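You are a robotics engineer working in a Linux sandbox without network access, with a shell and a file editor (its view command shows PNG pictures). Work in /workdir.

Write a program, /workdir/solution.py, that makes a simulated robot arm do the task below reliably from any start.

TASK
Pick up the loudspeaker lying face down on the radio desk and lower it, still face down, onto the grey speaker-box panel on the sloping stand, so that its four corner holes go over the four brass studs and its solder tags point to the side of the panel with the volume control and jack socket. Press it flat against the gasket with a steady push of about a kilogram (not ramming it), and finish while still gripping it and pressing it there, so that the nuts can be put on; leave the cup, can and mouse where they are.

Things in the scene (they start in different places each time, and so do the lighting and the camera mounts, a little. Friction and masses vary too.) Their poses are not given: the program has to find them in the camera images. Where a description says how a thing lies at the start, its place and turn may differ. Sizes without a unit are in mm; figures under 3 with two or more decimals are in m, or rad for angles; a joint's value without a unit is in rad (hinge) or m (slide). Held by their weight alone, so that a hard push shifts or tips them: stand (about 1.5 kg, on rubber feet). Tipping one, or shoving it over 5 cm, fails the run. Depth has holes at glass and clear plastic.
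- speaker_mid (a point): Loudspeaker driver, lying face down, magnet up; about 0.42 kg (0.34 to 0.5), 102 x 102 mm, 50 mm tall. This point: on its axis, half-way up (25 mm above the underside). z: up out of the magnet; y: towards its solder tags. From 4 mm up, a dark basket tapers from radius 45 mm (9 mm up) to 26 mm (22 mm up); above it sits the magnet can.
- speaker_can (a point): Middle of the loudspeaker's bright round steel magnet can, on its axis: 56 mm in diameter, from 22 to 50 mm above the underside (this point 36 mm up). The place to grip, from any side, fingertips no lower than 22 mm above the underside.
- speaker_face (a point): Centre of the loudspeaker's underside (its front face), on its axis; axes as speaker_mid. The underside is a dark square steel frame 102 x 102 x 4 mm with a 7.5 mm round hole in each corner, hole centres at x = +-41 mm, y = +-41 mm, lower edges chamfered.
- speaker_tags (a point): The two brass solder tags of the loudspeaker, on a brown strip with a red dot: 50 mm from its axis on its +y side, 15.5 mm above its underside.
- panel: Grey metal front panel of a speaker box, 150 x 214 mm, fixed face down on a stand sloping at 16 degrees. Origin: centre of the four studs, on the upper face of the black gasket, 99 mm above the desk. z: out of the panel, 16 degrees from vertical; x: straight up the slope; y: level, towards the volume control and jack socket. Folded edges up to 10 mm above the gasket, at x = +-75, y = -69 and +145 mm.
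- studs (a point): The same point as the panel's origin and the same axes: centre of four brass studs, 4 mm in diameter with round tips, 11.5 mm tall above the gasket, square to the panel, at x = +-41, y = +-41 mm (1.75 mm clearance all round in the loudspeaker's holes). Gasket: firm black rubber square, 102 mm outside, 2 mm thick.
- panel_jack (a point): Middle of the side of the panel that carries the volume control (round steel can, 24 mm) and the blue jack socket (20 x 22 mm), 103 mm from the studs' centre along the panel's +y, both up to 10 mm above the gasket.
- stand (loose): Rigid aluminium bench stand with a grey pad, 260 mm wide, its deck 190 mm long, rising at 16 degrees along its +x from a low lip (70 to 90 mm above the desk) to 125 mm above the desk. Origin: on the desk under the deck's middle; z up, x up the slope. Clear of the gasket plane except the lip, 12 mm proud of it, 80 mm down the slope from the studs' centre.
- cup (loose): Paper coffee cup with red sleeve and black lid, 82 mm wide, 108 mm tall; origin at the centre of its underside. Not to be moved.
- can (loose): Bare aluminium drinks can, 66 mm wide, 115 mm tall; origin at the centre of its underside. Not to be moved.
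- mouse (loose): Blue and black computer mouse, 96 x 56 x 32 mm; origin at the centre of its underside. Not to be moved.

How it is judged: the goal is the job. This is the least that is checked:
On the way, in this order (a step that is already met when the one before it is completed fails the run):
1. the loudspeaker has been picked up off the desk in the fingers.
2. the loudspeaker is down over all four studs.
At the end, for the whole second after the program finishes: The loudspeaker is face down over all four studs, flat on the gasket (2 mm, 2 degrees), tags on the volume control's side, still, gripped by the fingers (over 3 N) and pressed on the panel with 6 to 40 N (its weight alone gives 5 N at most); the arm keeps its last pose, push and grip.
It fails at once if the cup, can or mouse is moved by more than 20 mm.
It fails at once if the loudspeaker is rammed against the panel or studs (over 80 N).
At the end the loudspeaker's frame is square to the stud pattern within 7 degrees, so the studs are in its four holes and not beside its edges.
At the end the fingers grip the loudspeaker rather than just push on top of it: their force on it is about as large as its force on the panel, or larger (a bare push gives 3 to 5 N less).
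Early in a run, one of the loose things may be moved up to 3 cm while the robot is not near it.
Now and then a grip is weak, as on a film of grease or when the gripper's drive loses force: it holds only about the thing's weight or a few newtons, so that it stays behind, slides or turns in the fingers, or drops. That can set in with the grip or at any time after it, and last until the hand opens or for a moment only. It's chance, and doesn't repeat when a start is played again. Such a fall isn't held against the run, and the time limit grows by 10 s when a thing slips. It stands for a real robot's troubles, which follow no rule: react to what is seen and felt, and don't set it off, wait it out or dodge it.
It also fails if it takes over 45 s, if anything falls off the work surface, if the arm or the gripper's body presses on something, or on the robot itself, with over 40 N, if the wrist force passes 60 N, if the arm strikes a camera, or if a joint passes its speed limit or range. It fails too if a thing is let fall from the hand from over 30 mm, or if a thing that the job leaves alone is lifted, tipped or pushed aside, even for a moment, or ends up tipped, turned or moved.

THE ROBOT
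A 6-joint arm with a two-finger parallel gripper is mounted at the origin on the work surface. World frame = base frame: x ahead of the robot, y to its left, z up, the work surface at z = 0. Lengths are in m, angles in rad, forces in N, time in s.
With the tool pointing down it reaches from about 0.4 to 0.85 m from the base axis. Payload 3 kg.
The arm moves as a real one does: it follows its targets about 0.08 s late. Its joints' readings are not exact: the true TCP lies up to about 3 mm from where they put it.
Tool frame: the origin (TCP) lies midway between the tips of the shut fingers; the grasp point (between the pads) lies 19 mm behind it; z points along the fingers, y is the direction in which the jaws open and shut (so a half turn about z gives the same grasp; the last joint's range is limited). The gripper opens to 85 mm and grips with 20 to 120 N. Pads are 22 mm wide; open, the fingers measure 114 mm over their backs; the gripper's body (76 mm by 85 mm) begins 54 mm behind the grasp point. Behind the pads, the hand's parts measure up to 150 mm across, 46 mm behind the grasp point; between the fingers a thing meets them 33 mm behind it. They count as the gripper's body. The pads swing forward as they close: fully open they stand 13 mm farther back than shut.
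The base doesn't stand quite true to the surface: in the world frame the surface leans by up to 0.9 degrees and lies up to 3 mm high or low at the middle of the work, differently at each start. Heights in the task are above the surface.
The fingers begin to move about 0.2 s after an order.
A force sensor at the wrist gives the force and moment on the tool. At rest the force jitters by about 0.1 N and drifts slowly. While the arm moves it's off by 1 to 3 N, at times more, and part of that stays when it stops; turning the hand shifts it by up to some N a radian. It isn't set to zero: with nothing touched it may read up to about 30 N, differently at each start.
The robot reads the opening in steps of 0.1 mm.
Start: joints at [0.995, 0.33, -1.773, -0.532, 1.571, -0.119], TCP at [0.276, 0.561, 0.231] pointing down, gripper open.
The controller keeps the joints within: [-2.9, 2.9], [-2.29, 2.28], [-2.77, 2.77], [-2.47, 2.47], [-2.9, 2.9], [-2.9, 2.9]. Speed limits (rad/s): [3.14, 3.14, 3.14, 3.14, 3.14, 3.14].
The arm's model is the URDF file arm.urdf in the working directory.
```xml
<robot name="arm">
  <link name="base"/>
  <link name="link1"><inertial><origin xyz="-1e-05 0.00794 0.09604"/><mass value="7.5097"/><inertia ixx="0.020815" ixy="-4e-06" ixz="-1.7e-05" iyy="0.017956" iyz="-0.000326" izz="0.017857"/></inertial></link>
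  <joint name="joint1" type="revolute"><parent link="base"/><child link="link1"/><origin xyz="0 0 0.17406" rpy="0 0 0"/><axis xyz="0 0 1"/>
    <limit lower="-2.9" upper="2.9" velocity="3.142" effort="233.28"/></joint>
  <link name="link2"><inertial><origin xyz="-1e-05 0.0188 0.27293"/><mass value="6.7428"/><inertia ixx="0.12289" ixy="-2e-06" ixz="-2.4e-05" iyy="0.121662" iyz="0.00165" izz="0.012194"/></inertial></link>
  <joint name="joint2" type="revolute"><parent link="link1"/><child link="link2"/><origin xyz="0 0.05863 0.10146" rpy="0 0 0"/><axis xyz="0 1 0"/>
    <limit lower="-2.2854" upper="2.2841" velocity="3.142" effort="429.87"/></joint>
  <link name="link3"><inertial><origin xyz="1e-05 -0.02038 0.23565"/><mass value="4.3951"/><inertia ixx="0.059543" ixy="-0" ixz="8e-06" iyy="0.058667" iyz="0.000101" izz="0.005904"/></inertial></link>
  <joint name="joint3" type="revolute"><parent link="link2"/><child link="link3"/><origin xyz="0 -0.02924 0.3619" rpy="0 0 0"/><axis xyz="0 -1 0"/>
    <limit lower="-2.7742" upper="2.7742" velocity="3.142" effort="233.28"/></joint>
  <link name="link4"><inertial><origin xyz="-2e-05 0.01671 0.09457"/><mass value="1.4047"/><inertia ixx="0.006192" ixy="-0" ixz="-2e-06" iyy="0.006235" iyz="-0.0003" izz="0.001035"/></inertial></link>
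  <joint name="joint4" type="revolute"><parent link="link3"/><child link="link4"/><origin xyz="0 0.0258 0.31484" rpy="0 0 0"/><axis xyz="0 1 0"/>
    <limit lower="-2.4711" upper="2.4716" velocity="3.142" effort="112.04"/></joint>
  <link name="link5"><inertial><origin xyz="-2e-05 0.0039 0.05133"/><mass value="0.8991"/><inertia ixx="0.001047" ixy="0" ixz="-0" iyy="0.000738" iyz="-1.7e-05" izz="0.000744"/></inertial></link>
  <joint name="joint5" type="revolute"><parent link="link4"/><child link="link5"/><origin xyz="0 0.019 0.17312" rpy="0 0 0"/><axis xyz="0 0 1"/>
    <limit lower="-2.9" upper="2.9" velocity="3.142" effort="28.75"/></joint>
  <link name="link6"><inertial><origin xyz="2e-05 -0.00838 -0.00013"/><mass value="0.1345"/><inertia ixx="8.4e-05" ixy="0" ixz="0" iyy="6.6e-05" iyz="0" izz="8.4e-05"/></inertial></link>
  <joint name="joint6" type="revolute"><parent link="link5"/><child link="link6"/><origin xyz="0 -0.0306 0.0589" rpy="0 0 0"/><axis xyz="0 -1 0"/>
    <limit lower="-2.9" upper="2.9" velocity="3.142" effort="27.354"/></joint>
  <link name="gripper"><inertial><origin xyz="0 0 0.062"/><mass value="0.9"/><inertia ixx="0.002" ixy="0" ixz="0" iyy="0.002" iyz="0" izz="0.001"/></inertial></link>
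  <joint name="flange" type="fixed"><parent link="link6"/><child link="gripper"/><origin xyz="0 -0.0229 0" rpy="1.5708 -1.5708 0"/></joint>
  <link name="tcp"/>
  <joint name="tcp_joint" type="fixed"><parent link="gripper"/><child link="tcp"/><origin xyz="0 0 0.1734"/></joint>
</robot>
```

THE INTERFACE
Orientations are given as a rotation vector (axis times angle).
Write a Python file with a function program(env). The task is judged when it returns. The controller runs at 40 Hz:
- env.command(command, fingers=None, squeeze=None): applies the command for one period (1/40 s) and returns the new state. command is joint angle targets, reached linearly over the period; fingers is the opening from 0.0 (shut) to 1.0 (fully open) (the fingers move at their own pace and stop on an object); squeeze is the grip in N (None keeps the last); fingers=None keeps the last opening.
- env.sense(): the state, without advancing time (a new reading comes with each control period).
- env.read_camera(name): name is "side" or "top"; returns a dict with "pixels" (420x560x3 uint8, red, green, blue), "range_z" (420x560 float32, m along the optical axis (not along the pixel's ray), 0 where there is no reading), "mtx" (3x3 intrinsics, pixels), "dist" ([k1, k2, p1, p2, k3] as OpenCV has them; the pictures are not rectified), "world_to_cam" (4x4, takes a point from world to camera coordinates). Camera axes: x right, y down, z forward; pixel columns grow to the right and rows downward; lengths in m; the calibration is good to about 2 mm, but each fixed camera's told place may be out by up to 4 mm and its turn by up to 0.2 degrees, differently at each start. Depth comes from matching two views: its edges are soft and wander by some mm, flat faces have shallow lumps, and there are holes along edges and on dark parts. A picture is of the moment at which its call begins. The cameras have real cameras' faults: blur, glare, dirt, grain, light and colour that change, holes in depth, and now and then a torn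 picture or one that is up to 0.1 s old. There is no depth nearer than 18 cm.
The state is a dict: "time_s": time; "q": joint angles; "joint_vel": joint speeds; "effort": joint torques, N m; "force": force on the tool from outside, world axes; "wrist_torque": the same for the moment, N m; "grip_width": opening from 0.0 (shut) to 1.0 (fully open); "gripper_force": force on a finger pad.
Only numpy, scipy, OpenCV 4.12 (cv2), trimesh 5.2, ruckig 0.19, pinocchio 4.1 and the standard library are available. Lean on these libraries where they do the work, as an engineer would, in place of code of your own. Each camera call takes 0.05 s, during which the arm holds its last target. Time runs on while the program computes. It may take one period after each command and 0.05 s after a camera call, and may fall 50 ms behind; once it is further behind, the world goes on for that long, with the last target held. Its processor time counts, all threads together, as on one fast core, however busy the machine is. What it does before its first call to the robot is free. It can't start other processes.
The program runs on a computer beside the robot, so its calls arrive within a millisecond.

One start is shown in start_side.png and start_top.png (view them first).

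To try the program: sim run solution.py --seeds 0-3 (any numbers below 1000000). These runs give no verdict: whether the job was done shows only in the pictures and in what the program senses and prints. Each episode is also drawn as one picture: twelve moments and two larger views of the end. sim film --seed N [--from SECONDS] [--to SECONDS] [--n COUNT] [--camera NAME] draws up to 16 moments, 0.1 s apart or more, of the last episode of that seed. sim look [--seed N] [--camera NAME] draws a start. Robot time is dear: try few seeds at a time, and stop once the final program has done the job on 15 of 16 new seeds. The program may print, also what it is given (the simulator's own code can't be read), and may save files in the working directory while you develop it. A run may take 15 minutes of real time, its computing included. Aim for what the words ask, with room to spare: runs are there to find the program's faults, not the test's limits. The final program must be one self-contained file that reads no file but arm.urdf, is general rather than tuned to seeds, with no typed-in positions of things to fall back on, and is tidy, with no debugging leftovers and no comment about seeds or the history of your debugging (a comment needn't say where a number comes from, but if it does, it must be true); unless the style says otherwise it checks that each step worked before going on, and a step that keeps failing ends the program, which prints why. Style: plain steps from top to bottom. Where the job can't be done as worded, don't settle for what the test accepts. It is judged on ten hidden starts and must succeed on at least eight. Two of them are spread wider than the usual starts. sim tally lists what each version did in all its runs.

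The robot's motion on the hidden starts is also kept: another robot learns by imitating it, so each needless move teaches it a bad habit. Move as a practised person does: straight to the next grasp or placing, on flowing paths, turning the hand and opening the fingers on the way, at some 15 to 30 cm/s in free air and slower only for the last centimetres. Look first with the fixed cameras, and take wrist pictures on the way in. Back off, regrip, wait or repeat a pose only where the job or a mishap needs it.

View /workdir/start_side.png

View /workdir/start_top.png

```bash
cd /workdir; ls -la; sim --help; nproc; python -c "import matplotlib; print(matplotlib.__version__)"
```

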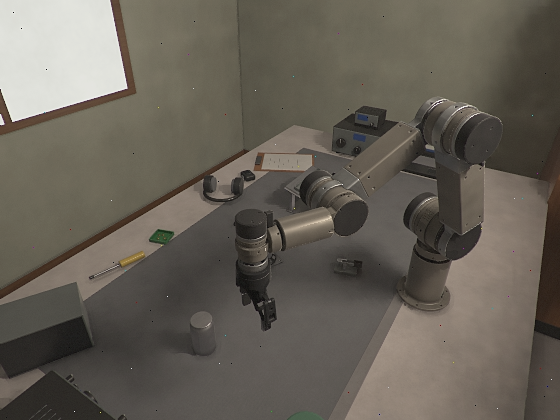

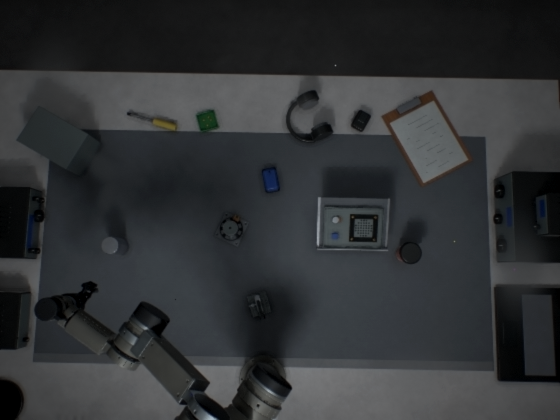

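```text
total 508
drwxr-xr-x  3 agent agent   4096 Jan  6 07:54 .
drwxr-xr-x 23 root  root    4096 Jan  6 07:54 ..
-rw-r--r--  1 agent agent   3056 Jan  1  1970 arm.urdf
drwxr-xr-x  2 agent agent   4096 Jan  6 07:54 pics
-rw-r--r--  1 agent agent 281954 Jan  1  1970 start_side.png
-rw-r--r--  1 agent agent 219304 Jan  1  1970 start_top.png
usage: sim [-h] {run,look,film,tally} ...

positional arguments:
  {run,look,film,tally}

options:
  -h, --help            show this help message and exit
4
Traceback (most recent call last):
  File "<string>", line 1, in <module>
    import matplotlib; print(matplotlib.__version__)
    ^^^^^^^^^^^^^^^^^
ModuleNotFoundError: No module named 'matplotlib'
```

```bash
cd /workdir; sim run --help; sim look --help; sim film --help; ls pics; mkdir -p data
cat > grab.py <<'E'
import numpy as np, pickle, time, os
def program(env):
    s=env.sense(); print(s)
    out={'s':s,'top':[env.read_camera('top') for i in range(6)],'side':[env.read_camera('side') for i in range(2)]}
    n=len(os.listdir('/workdir/data'))
    pickle.dump(out,open('/workdir/data/g%d_%d.pkl'%(n,int(time.time()*1000)%100000),'wb'))
    for k in ('top','side'):
        c=out[k][0]; print(c['mtx'],c['dist'],np.linalg.inv(c['world_to_cam']))
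E
sim run grab.py --seeds 0; ls data pics
```

```text
usage: sim run [-h] [--seeds SEEDS] [--film] program

positional arguments:
  program

options:
  -h, --help     show this help message and exit
  --seeds SEEDS
  --film
usage: sim look [-h] [--seed SEED] [--camera CAMERA]

options:
  -h, --help       show this help message and exit
  --seed SEED
  --camera CAMERA
usage: sim film [-h] [--seed SEED] [--from START] [--to STOP] [--n N]
                [--camera CAMERA]

options:
  -h, --help       show this help message and exit
  --seed SEED
  --from START
  --to STOP
  --n N
  --camera CAMERA
seed 0: ran (1.7 s)
  peaks (forces smoothed over 0.04 s; joint_speed as a share of its limit): {'wrist_N': 0.02, 'joint_speed': 0.0}
  printed:
    {'time_s': 0.0, 'q': array([ 0.99504369,  0.33037291, -1.77323684, -0.53166343,  1.57080143,
           -0.11905816]), 'joint_vel': array([ 0.00086384, -0.00042862, -0.00163954, -0.00033203, -0.00103815,
           -0.00025505]), 'effort': array([-9.57756647e-02, -4.95086960e+01,  2.29309241e+01, -5.68173167e+00,
           -1.88417936e-02,  2.09132936e-02]), 'force': array([  8.69698045,  16.85630864, -28.24329218]), 'wrist_torque': array([ 0.39962777, -0.49981661, -0.17383035]), 'gripper_force': 0.0, 'grip_width': 1.0000936768149882}
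    [[469.06125   0.      279.5    ]
     [  0.      469.06125 209.5    ]
     [  0.        0.        1.     ]] [0. 0. 0. 0. 0.] [[-0.00590885 -0.99121618  0.13211955  0.39501445]
     [-0.99995458  0.00684499  0.00663253 -0.07041632]
     [-0.00747863 -0.13207436 -0.9912116   1.75732896]
     [ 0.          0.          0.          1.        ]]
    [[400.72083333   0.         279.5       ]
     [  0.         400.72083333 209.5       ]
     [  0.           0.           1.        ]] [0. 0. 0. 0. 0.] [[-0.83362276 -0.30563435  0.46006601 -0.12689134]
     [-0.55223611  0.44550403 -0.70467116  1.08278895]
     [ 0.01041045 -0.84149498 -0.54016462  0.96205871]
     [ 0.          0.          0.          1.        ]]
1 run
data:
g0_15102.pkl

pics:
```

```bash
cd /workdir; sim run grab.py --seeds 1-7 | grep -v '^    '; ls data; sim look --seed 1; sim look --seed 1 --camera x; ls pics
```

```text
seed 1: ran (1.7 s)
  peaks (forces smoothed over 0.04 s; joint_speed as a share of its limit): {'wrist_N': 0.03, 'joint_speed': 0.0}
  printed:
seed 2: ran (1.7 s)
  peaks (forces smoothed over 0.04 s; joint_speed as a share of its limit): {'wrist_N': 0.02, 'joint_speed': 0.0}
  printed:
seed 3: ran (1.7 s)
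  peaks (forces smoothed over 0.04 s; joint_speed as a share of its limit): {'wrist_N': 0.02, 'joint_speed': 0.0}
  printed:
seed 4: ran (1.7 s)
  peaks (forces smoothed over 0.04 s; joint_speed as a share of its limit): {'wrist_N': 0.03, 'joint_speed': 0.0}
  printed:
seed 5: ran (1.7 s)
  peaks (forces smoothed over 0.04 s; joint_speed as a share of its limit): {'wrist_N': 0.02, 'joint_speed': 0.0}
  printed:
seed 6: ran (1.7 s)
  peaks (forces smoothed over 0.04 s; joint_speed as a share of its limit): {'wrist_N': 0.02, 'joint_speed': 0.0}
  printed:
seed 7: ran (1.7 s)
  peaks (forces smoothed over 0.04 s; joint_speed as a share of its limit): {'wrist_N': 0.02, 'joint_speed': 0.0}
  printed:
7 run
g0_15102.pkl
g1_27713.pkl
g2_27810.pkl
g3_27843.pkl
g4_27871.pkl
g5_33173.pkl
g6_33179.pkl
g7_33246.pkl
picture: /workdir/pics/look_1.png
look_1.png
refused: cameras: side, top
```

```bash
cd /workdir; cat > v.py <<'E'
import pickle,glob,cv2,numpy as np
fs=sorted(glob.glob('data/g*.pkl'))
T=[];S=[]
for f in fs:
    d=pickle.load(open(f,'rb'))
    im=np.mean([c['pixels'] for c in d['top']],0)
    im=(255*(im/255)**0.6).astype('uint8')
    T.append(im[:,:,::-1]);S.append(d['side'][0]['pixels'][:,:,::-1])
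    print(np.linalg.inv(d['top'][0]['world_to_cam'])[:3,3],d['top'][0]['mtx'][0,0],d['top'][0]['dist'],np.linalg.inv(d['side'][0]['world_to_cam'])[:3,3])
g=lambda L:np.vstack([np.hstack(L[i:i+3]) for i in (0,3,6)])
cv2.imwrite('pics/t.png',g(T+[T[0]*0]));cv2.imwrite('pics/s.png',g(S+[T[0]*0]))
E
python v.py
```

View /workdir/pics/t.png

View /workdir/pics/s.png

```text
[ 0.39501445 -0.07041632  1.75732896] 469.06125000000003 [0. 0. 0. 0. 0.] [-0.12689134  1.08278895  0.96205871]
[ 0.37597043 -0.05262134  1.7761188 ] 469.06125000000003 [0. 0. 0. 0. 0.] [-0.16162227  1.10863675  0.94072428]
[ 0.39589544 -0.05401834  1.78660837] 469.06125000000003 [0. 0. 0. 0. 0.] [-0.10324431  1.08146172  0.984706  ]
[ 0.38450249 -0.04653997  1.77936814] 469.06125000000003 [0. 0. 0. 0. 0.] [-0.13451586  1.09771527  0.99471504]
[ 0.40162641 -0.04446408  1.77997584] 469.06125000000003 [0. 0. 0. 0. 0.] [-0.1156039   1.10611274  0.97191255]
[ 0.43543012 -0.06455037  1.77403363] 469.06125000000003 [0. 0. 0. 0. 0.] [-0.11581456  1.08693892  0.97458694]
[ 0.38893147 -0.05622539  1.76794931] 469.06125000000003 [0. 0. 0. 0. 0.] [-0.14322915  1.08963428  0.98232035]
[ 0.36445499 -0.07573999  1.76038536] 469.06125000000003 [0. 0. 0. 0. 0.] [-0.15193015  1.07354377  0.97873689]
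```

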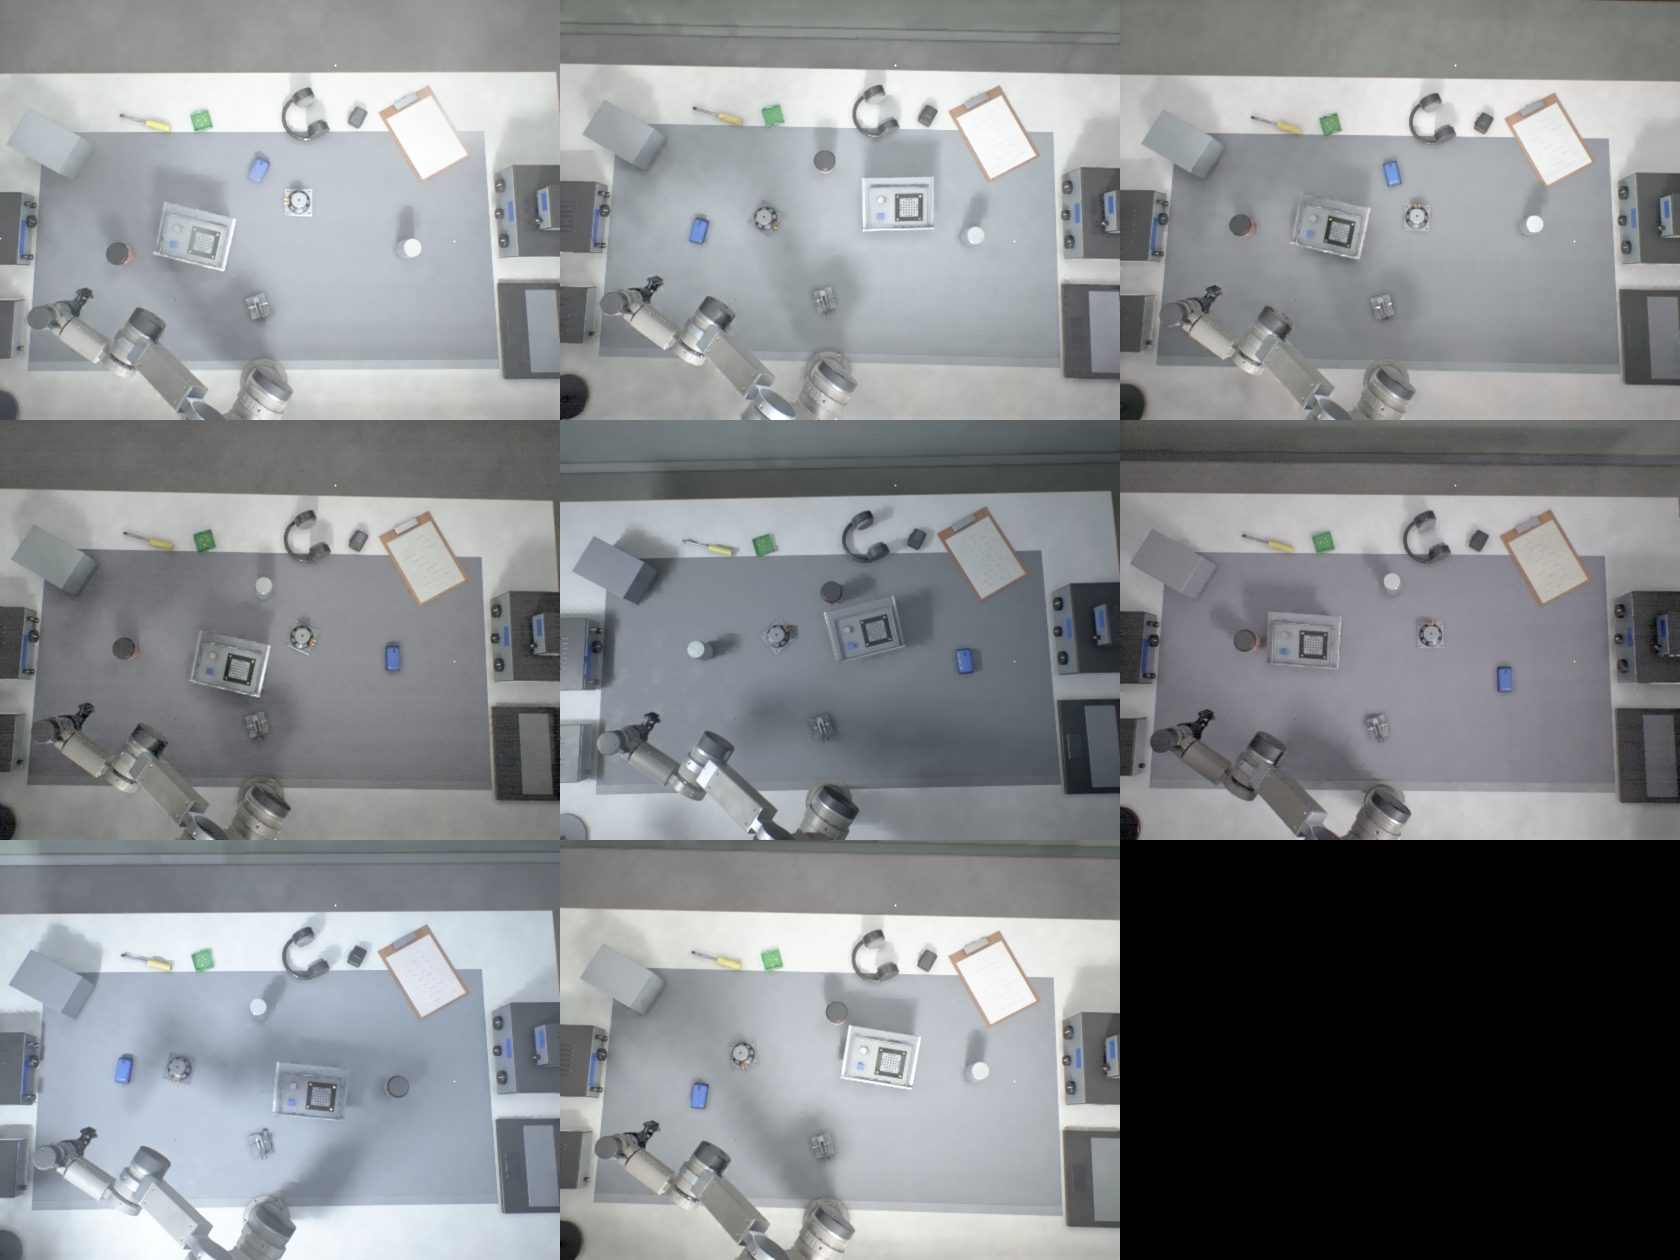

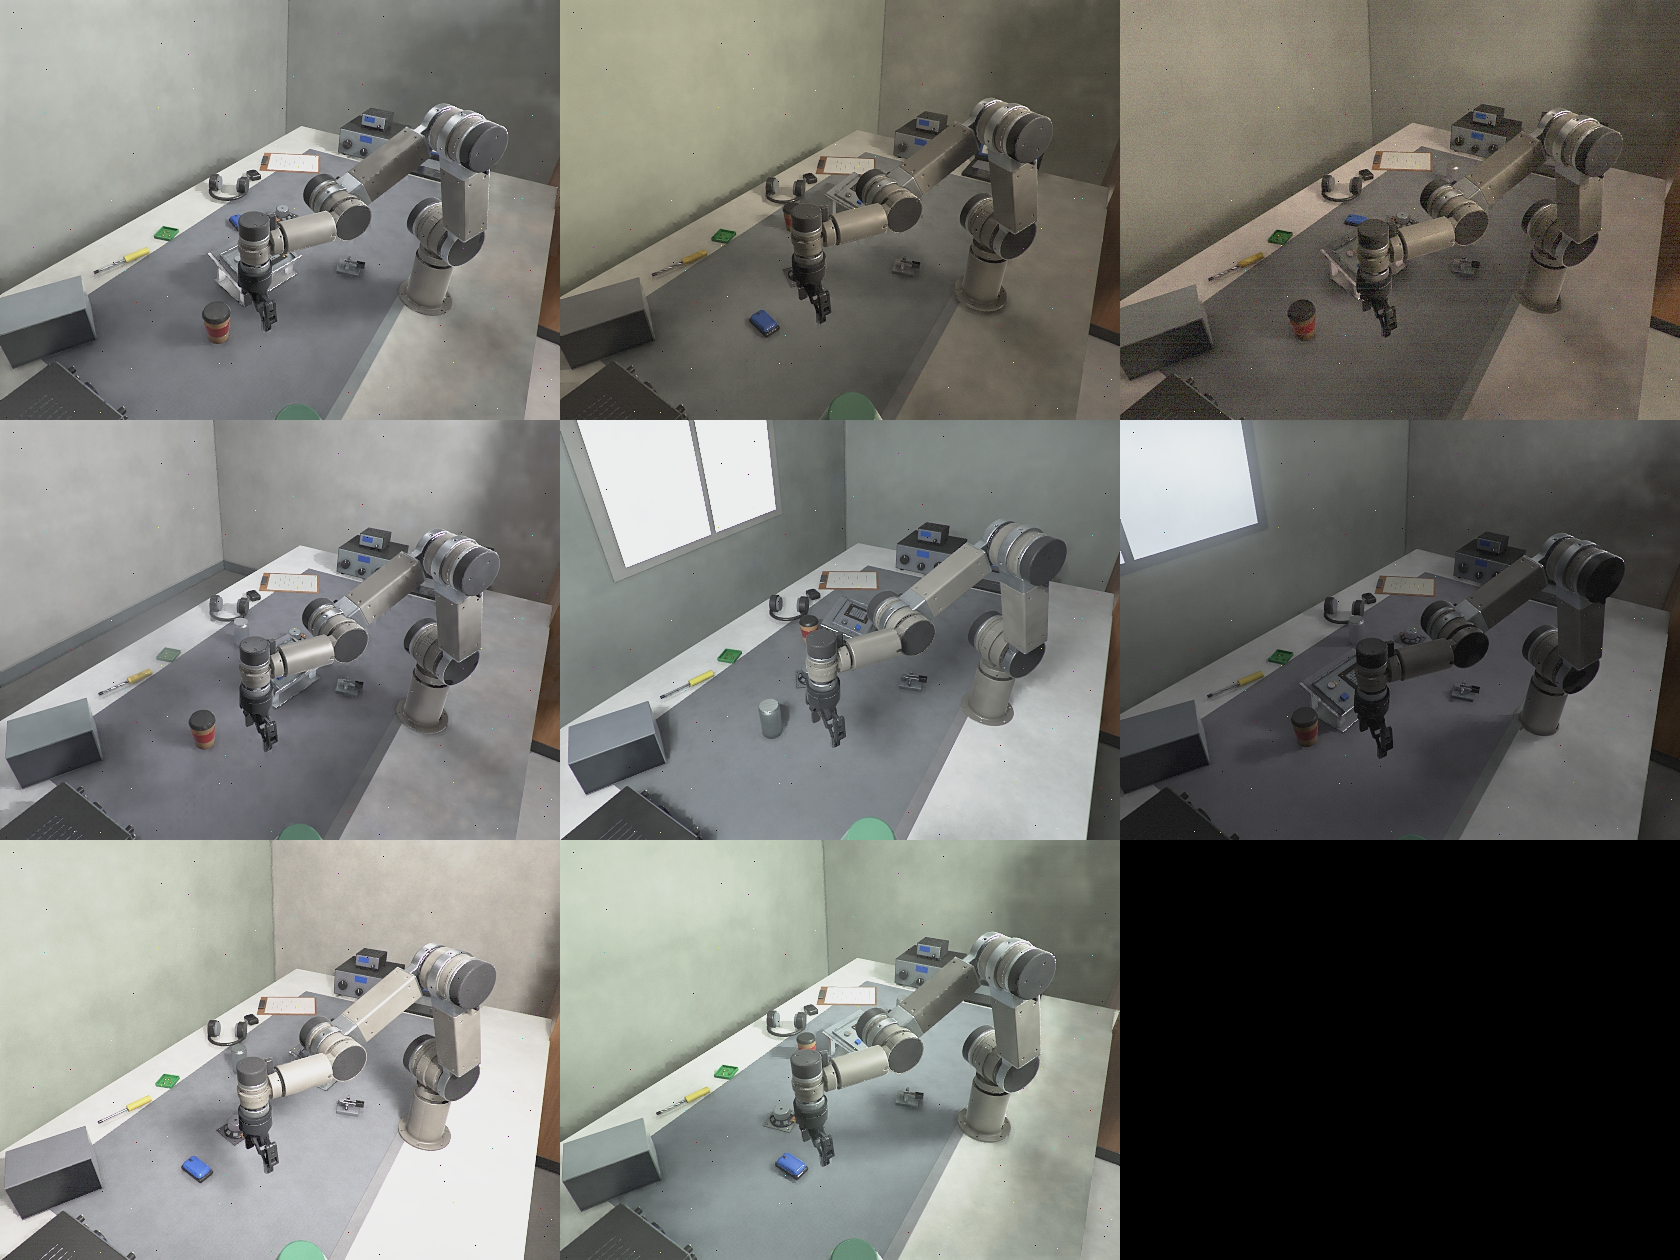

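```bash
cd /workdir; cat > v2.py <<'E'
import pickle,glob,cv2,numpy as np
fs=sorted(glob.glob('data/g*.pkl'))
sp=[(298,202),(207,218),(297,216),(301,216),(218,216),(311,214),(180,228),(183,214)]
st=[(197,237),(339,204),(211,227),(230,244),(305,210),(184,221),(311,251),(322,217)]
rows=[];rows2=[]
for f,a,b in zip(fs,sp,st):
    d=pickle.load(open(f,'rb'))
    im=np.mean([c['pixels'] for c in d['top']],0)
    c=d['top'][0];K=c['mtx'];T=np.linalg.inv(c['world_to_cam'])
    v,u=np.mgrid[:420,:560]
    def H(z):
        P=np.stack([(u-K[0,2])/K[0,0]*z,(v-K[1,2])/K[0,0]*z,z],-1)@T[:3,:3].T+T[:3,3]
        return np.where(z>0,P[...,2],np.nan)
    hs=np.array([H(c['range_z']) for c in d['top']])
    print('temporal sd',np.nanmedian(np.nanstd(hs[:,150:300,100:450],0)),'desk',np.nanpercentile(hs[0,150:300,100:450],[10,25,50]))
    def crop(I,p,r,n=400,it=cv2.INTER_CUBIC): return cv2.resize(I[p[1]-r:p[1]+r,p[0]-r:p[0]+r],(n,n),interpolation=it)
    def nm(I): return np.clip(255*(np.clip(I,0,999)/np.percentile(I,99.7))**.7,0,255).astype('uint8')[:,:,::-1]
    def col(h,m):
        o=cv2.applyColorMap(np.clip((np.nan_to_num(h)+.02)/m*255,0,255).astype('uint8'),cv2.COLORMAP_TURBO);o[np.isnan(h)]=0;return o
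    rows.append(np.hstack([nm(crop(im,a,25)),crop(col(np.nanmean(hs,0),.09),a,25,it=0),nm(crop(im,b,48)),crop(col(np.nanmean(hs,0),.17),b,48,it=0)]))
cv2.imwrite('pics/a.png',np.vstack(rows[:4]));cv2.imwrite('pics/b.png',np.vstack(rows[4:]))
E
python v2.py 2>/dev/null
```

View /workdir/pics/a.png

View /workdir/pics/b.png

```text
temporal sd 0.004504559573003223 desk [-0.00193988  0.00214604  0.00701774]
temporal sd 0.004593706704204735 desk [-0.001282    0.00264265  0.00726319]
temporal sd 0.0046161397556346495 desk [0.00132389 0.00555178 0.0102479 ]
temporal sd 0.0046314493006223015 desk [-0.00594095 -0.00131546  0.00411578]
temporal sd 0.004621018760704162 desk [-0.0070985  -0.0031566   0.00138923]
temporal sd 0.004568540472346616 desk [-0.00192912  0.00196527  0.0065282 ]
temporal sd 0.004580201101661102 desk [-0.01322181 -0.0081691  -0.00209716]
temporal sd 0.004513025283858086 desk [-0.00459585  0.0003464   0.00608376]
```

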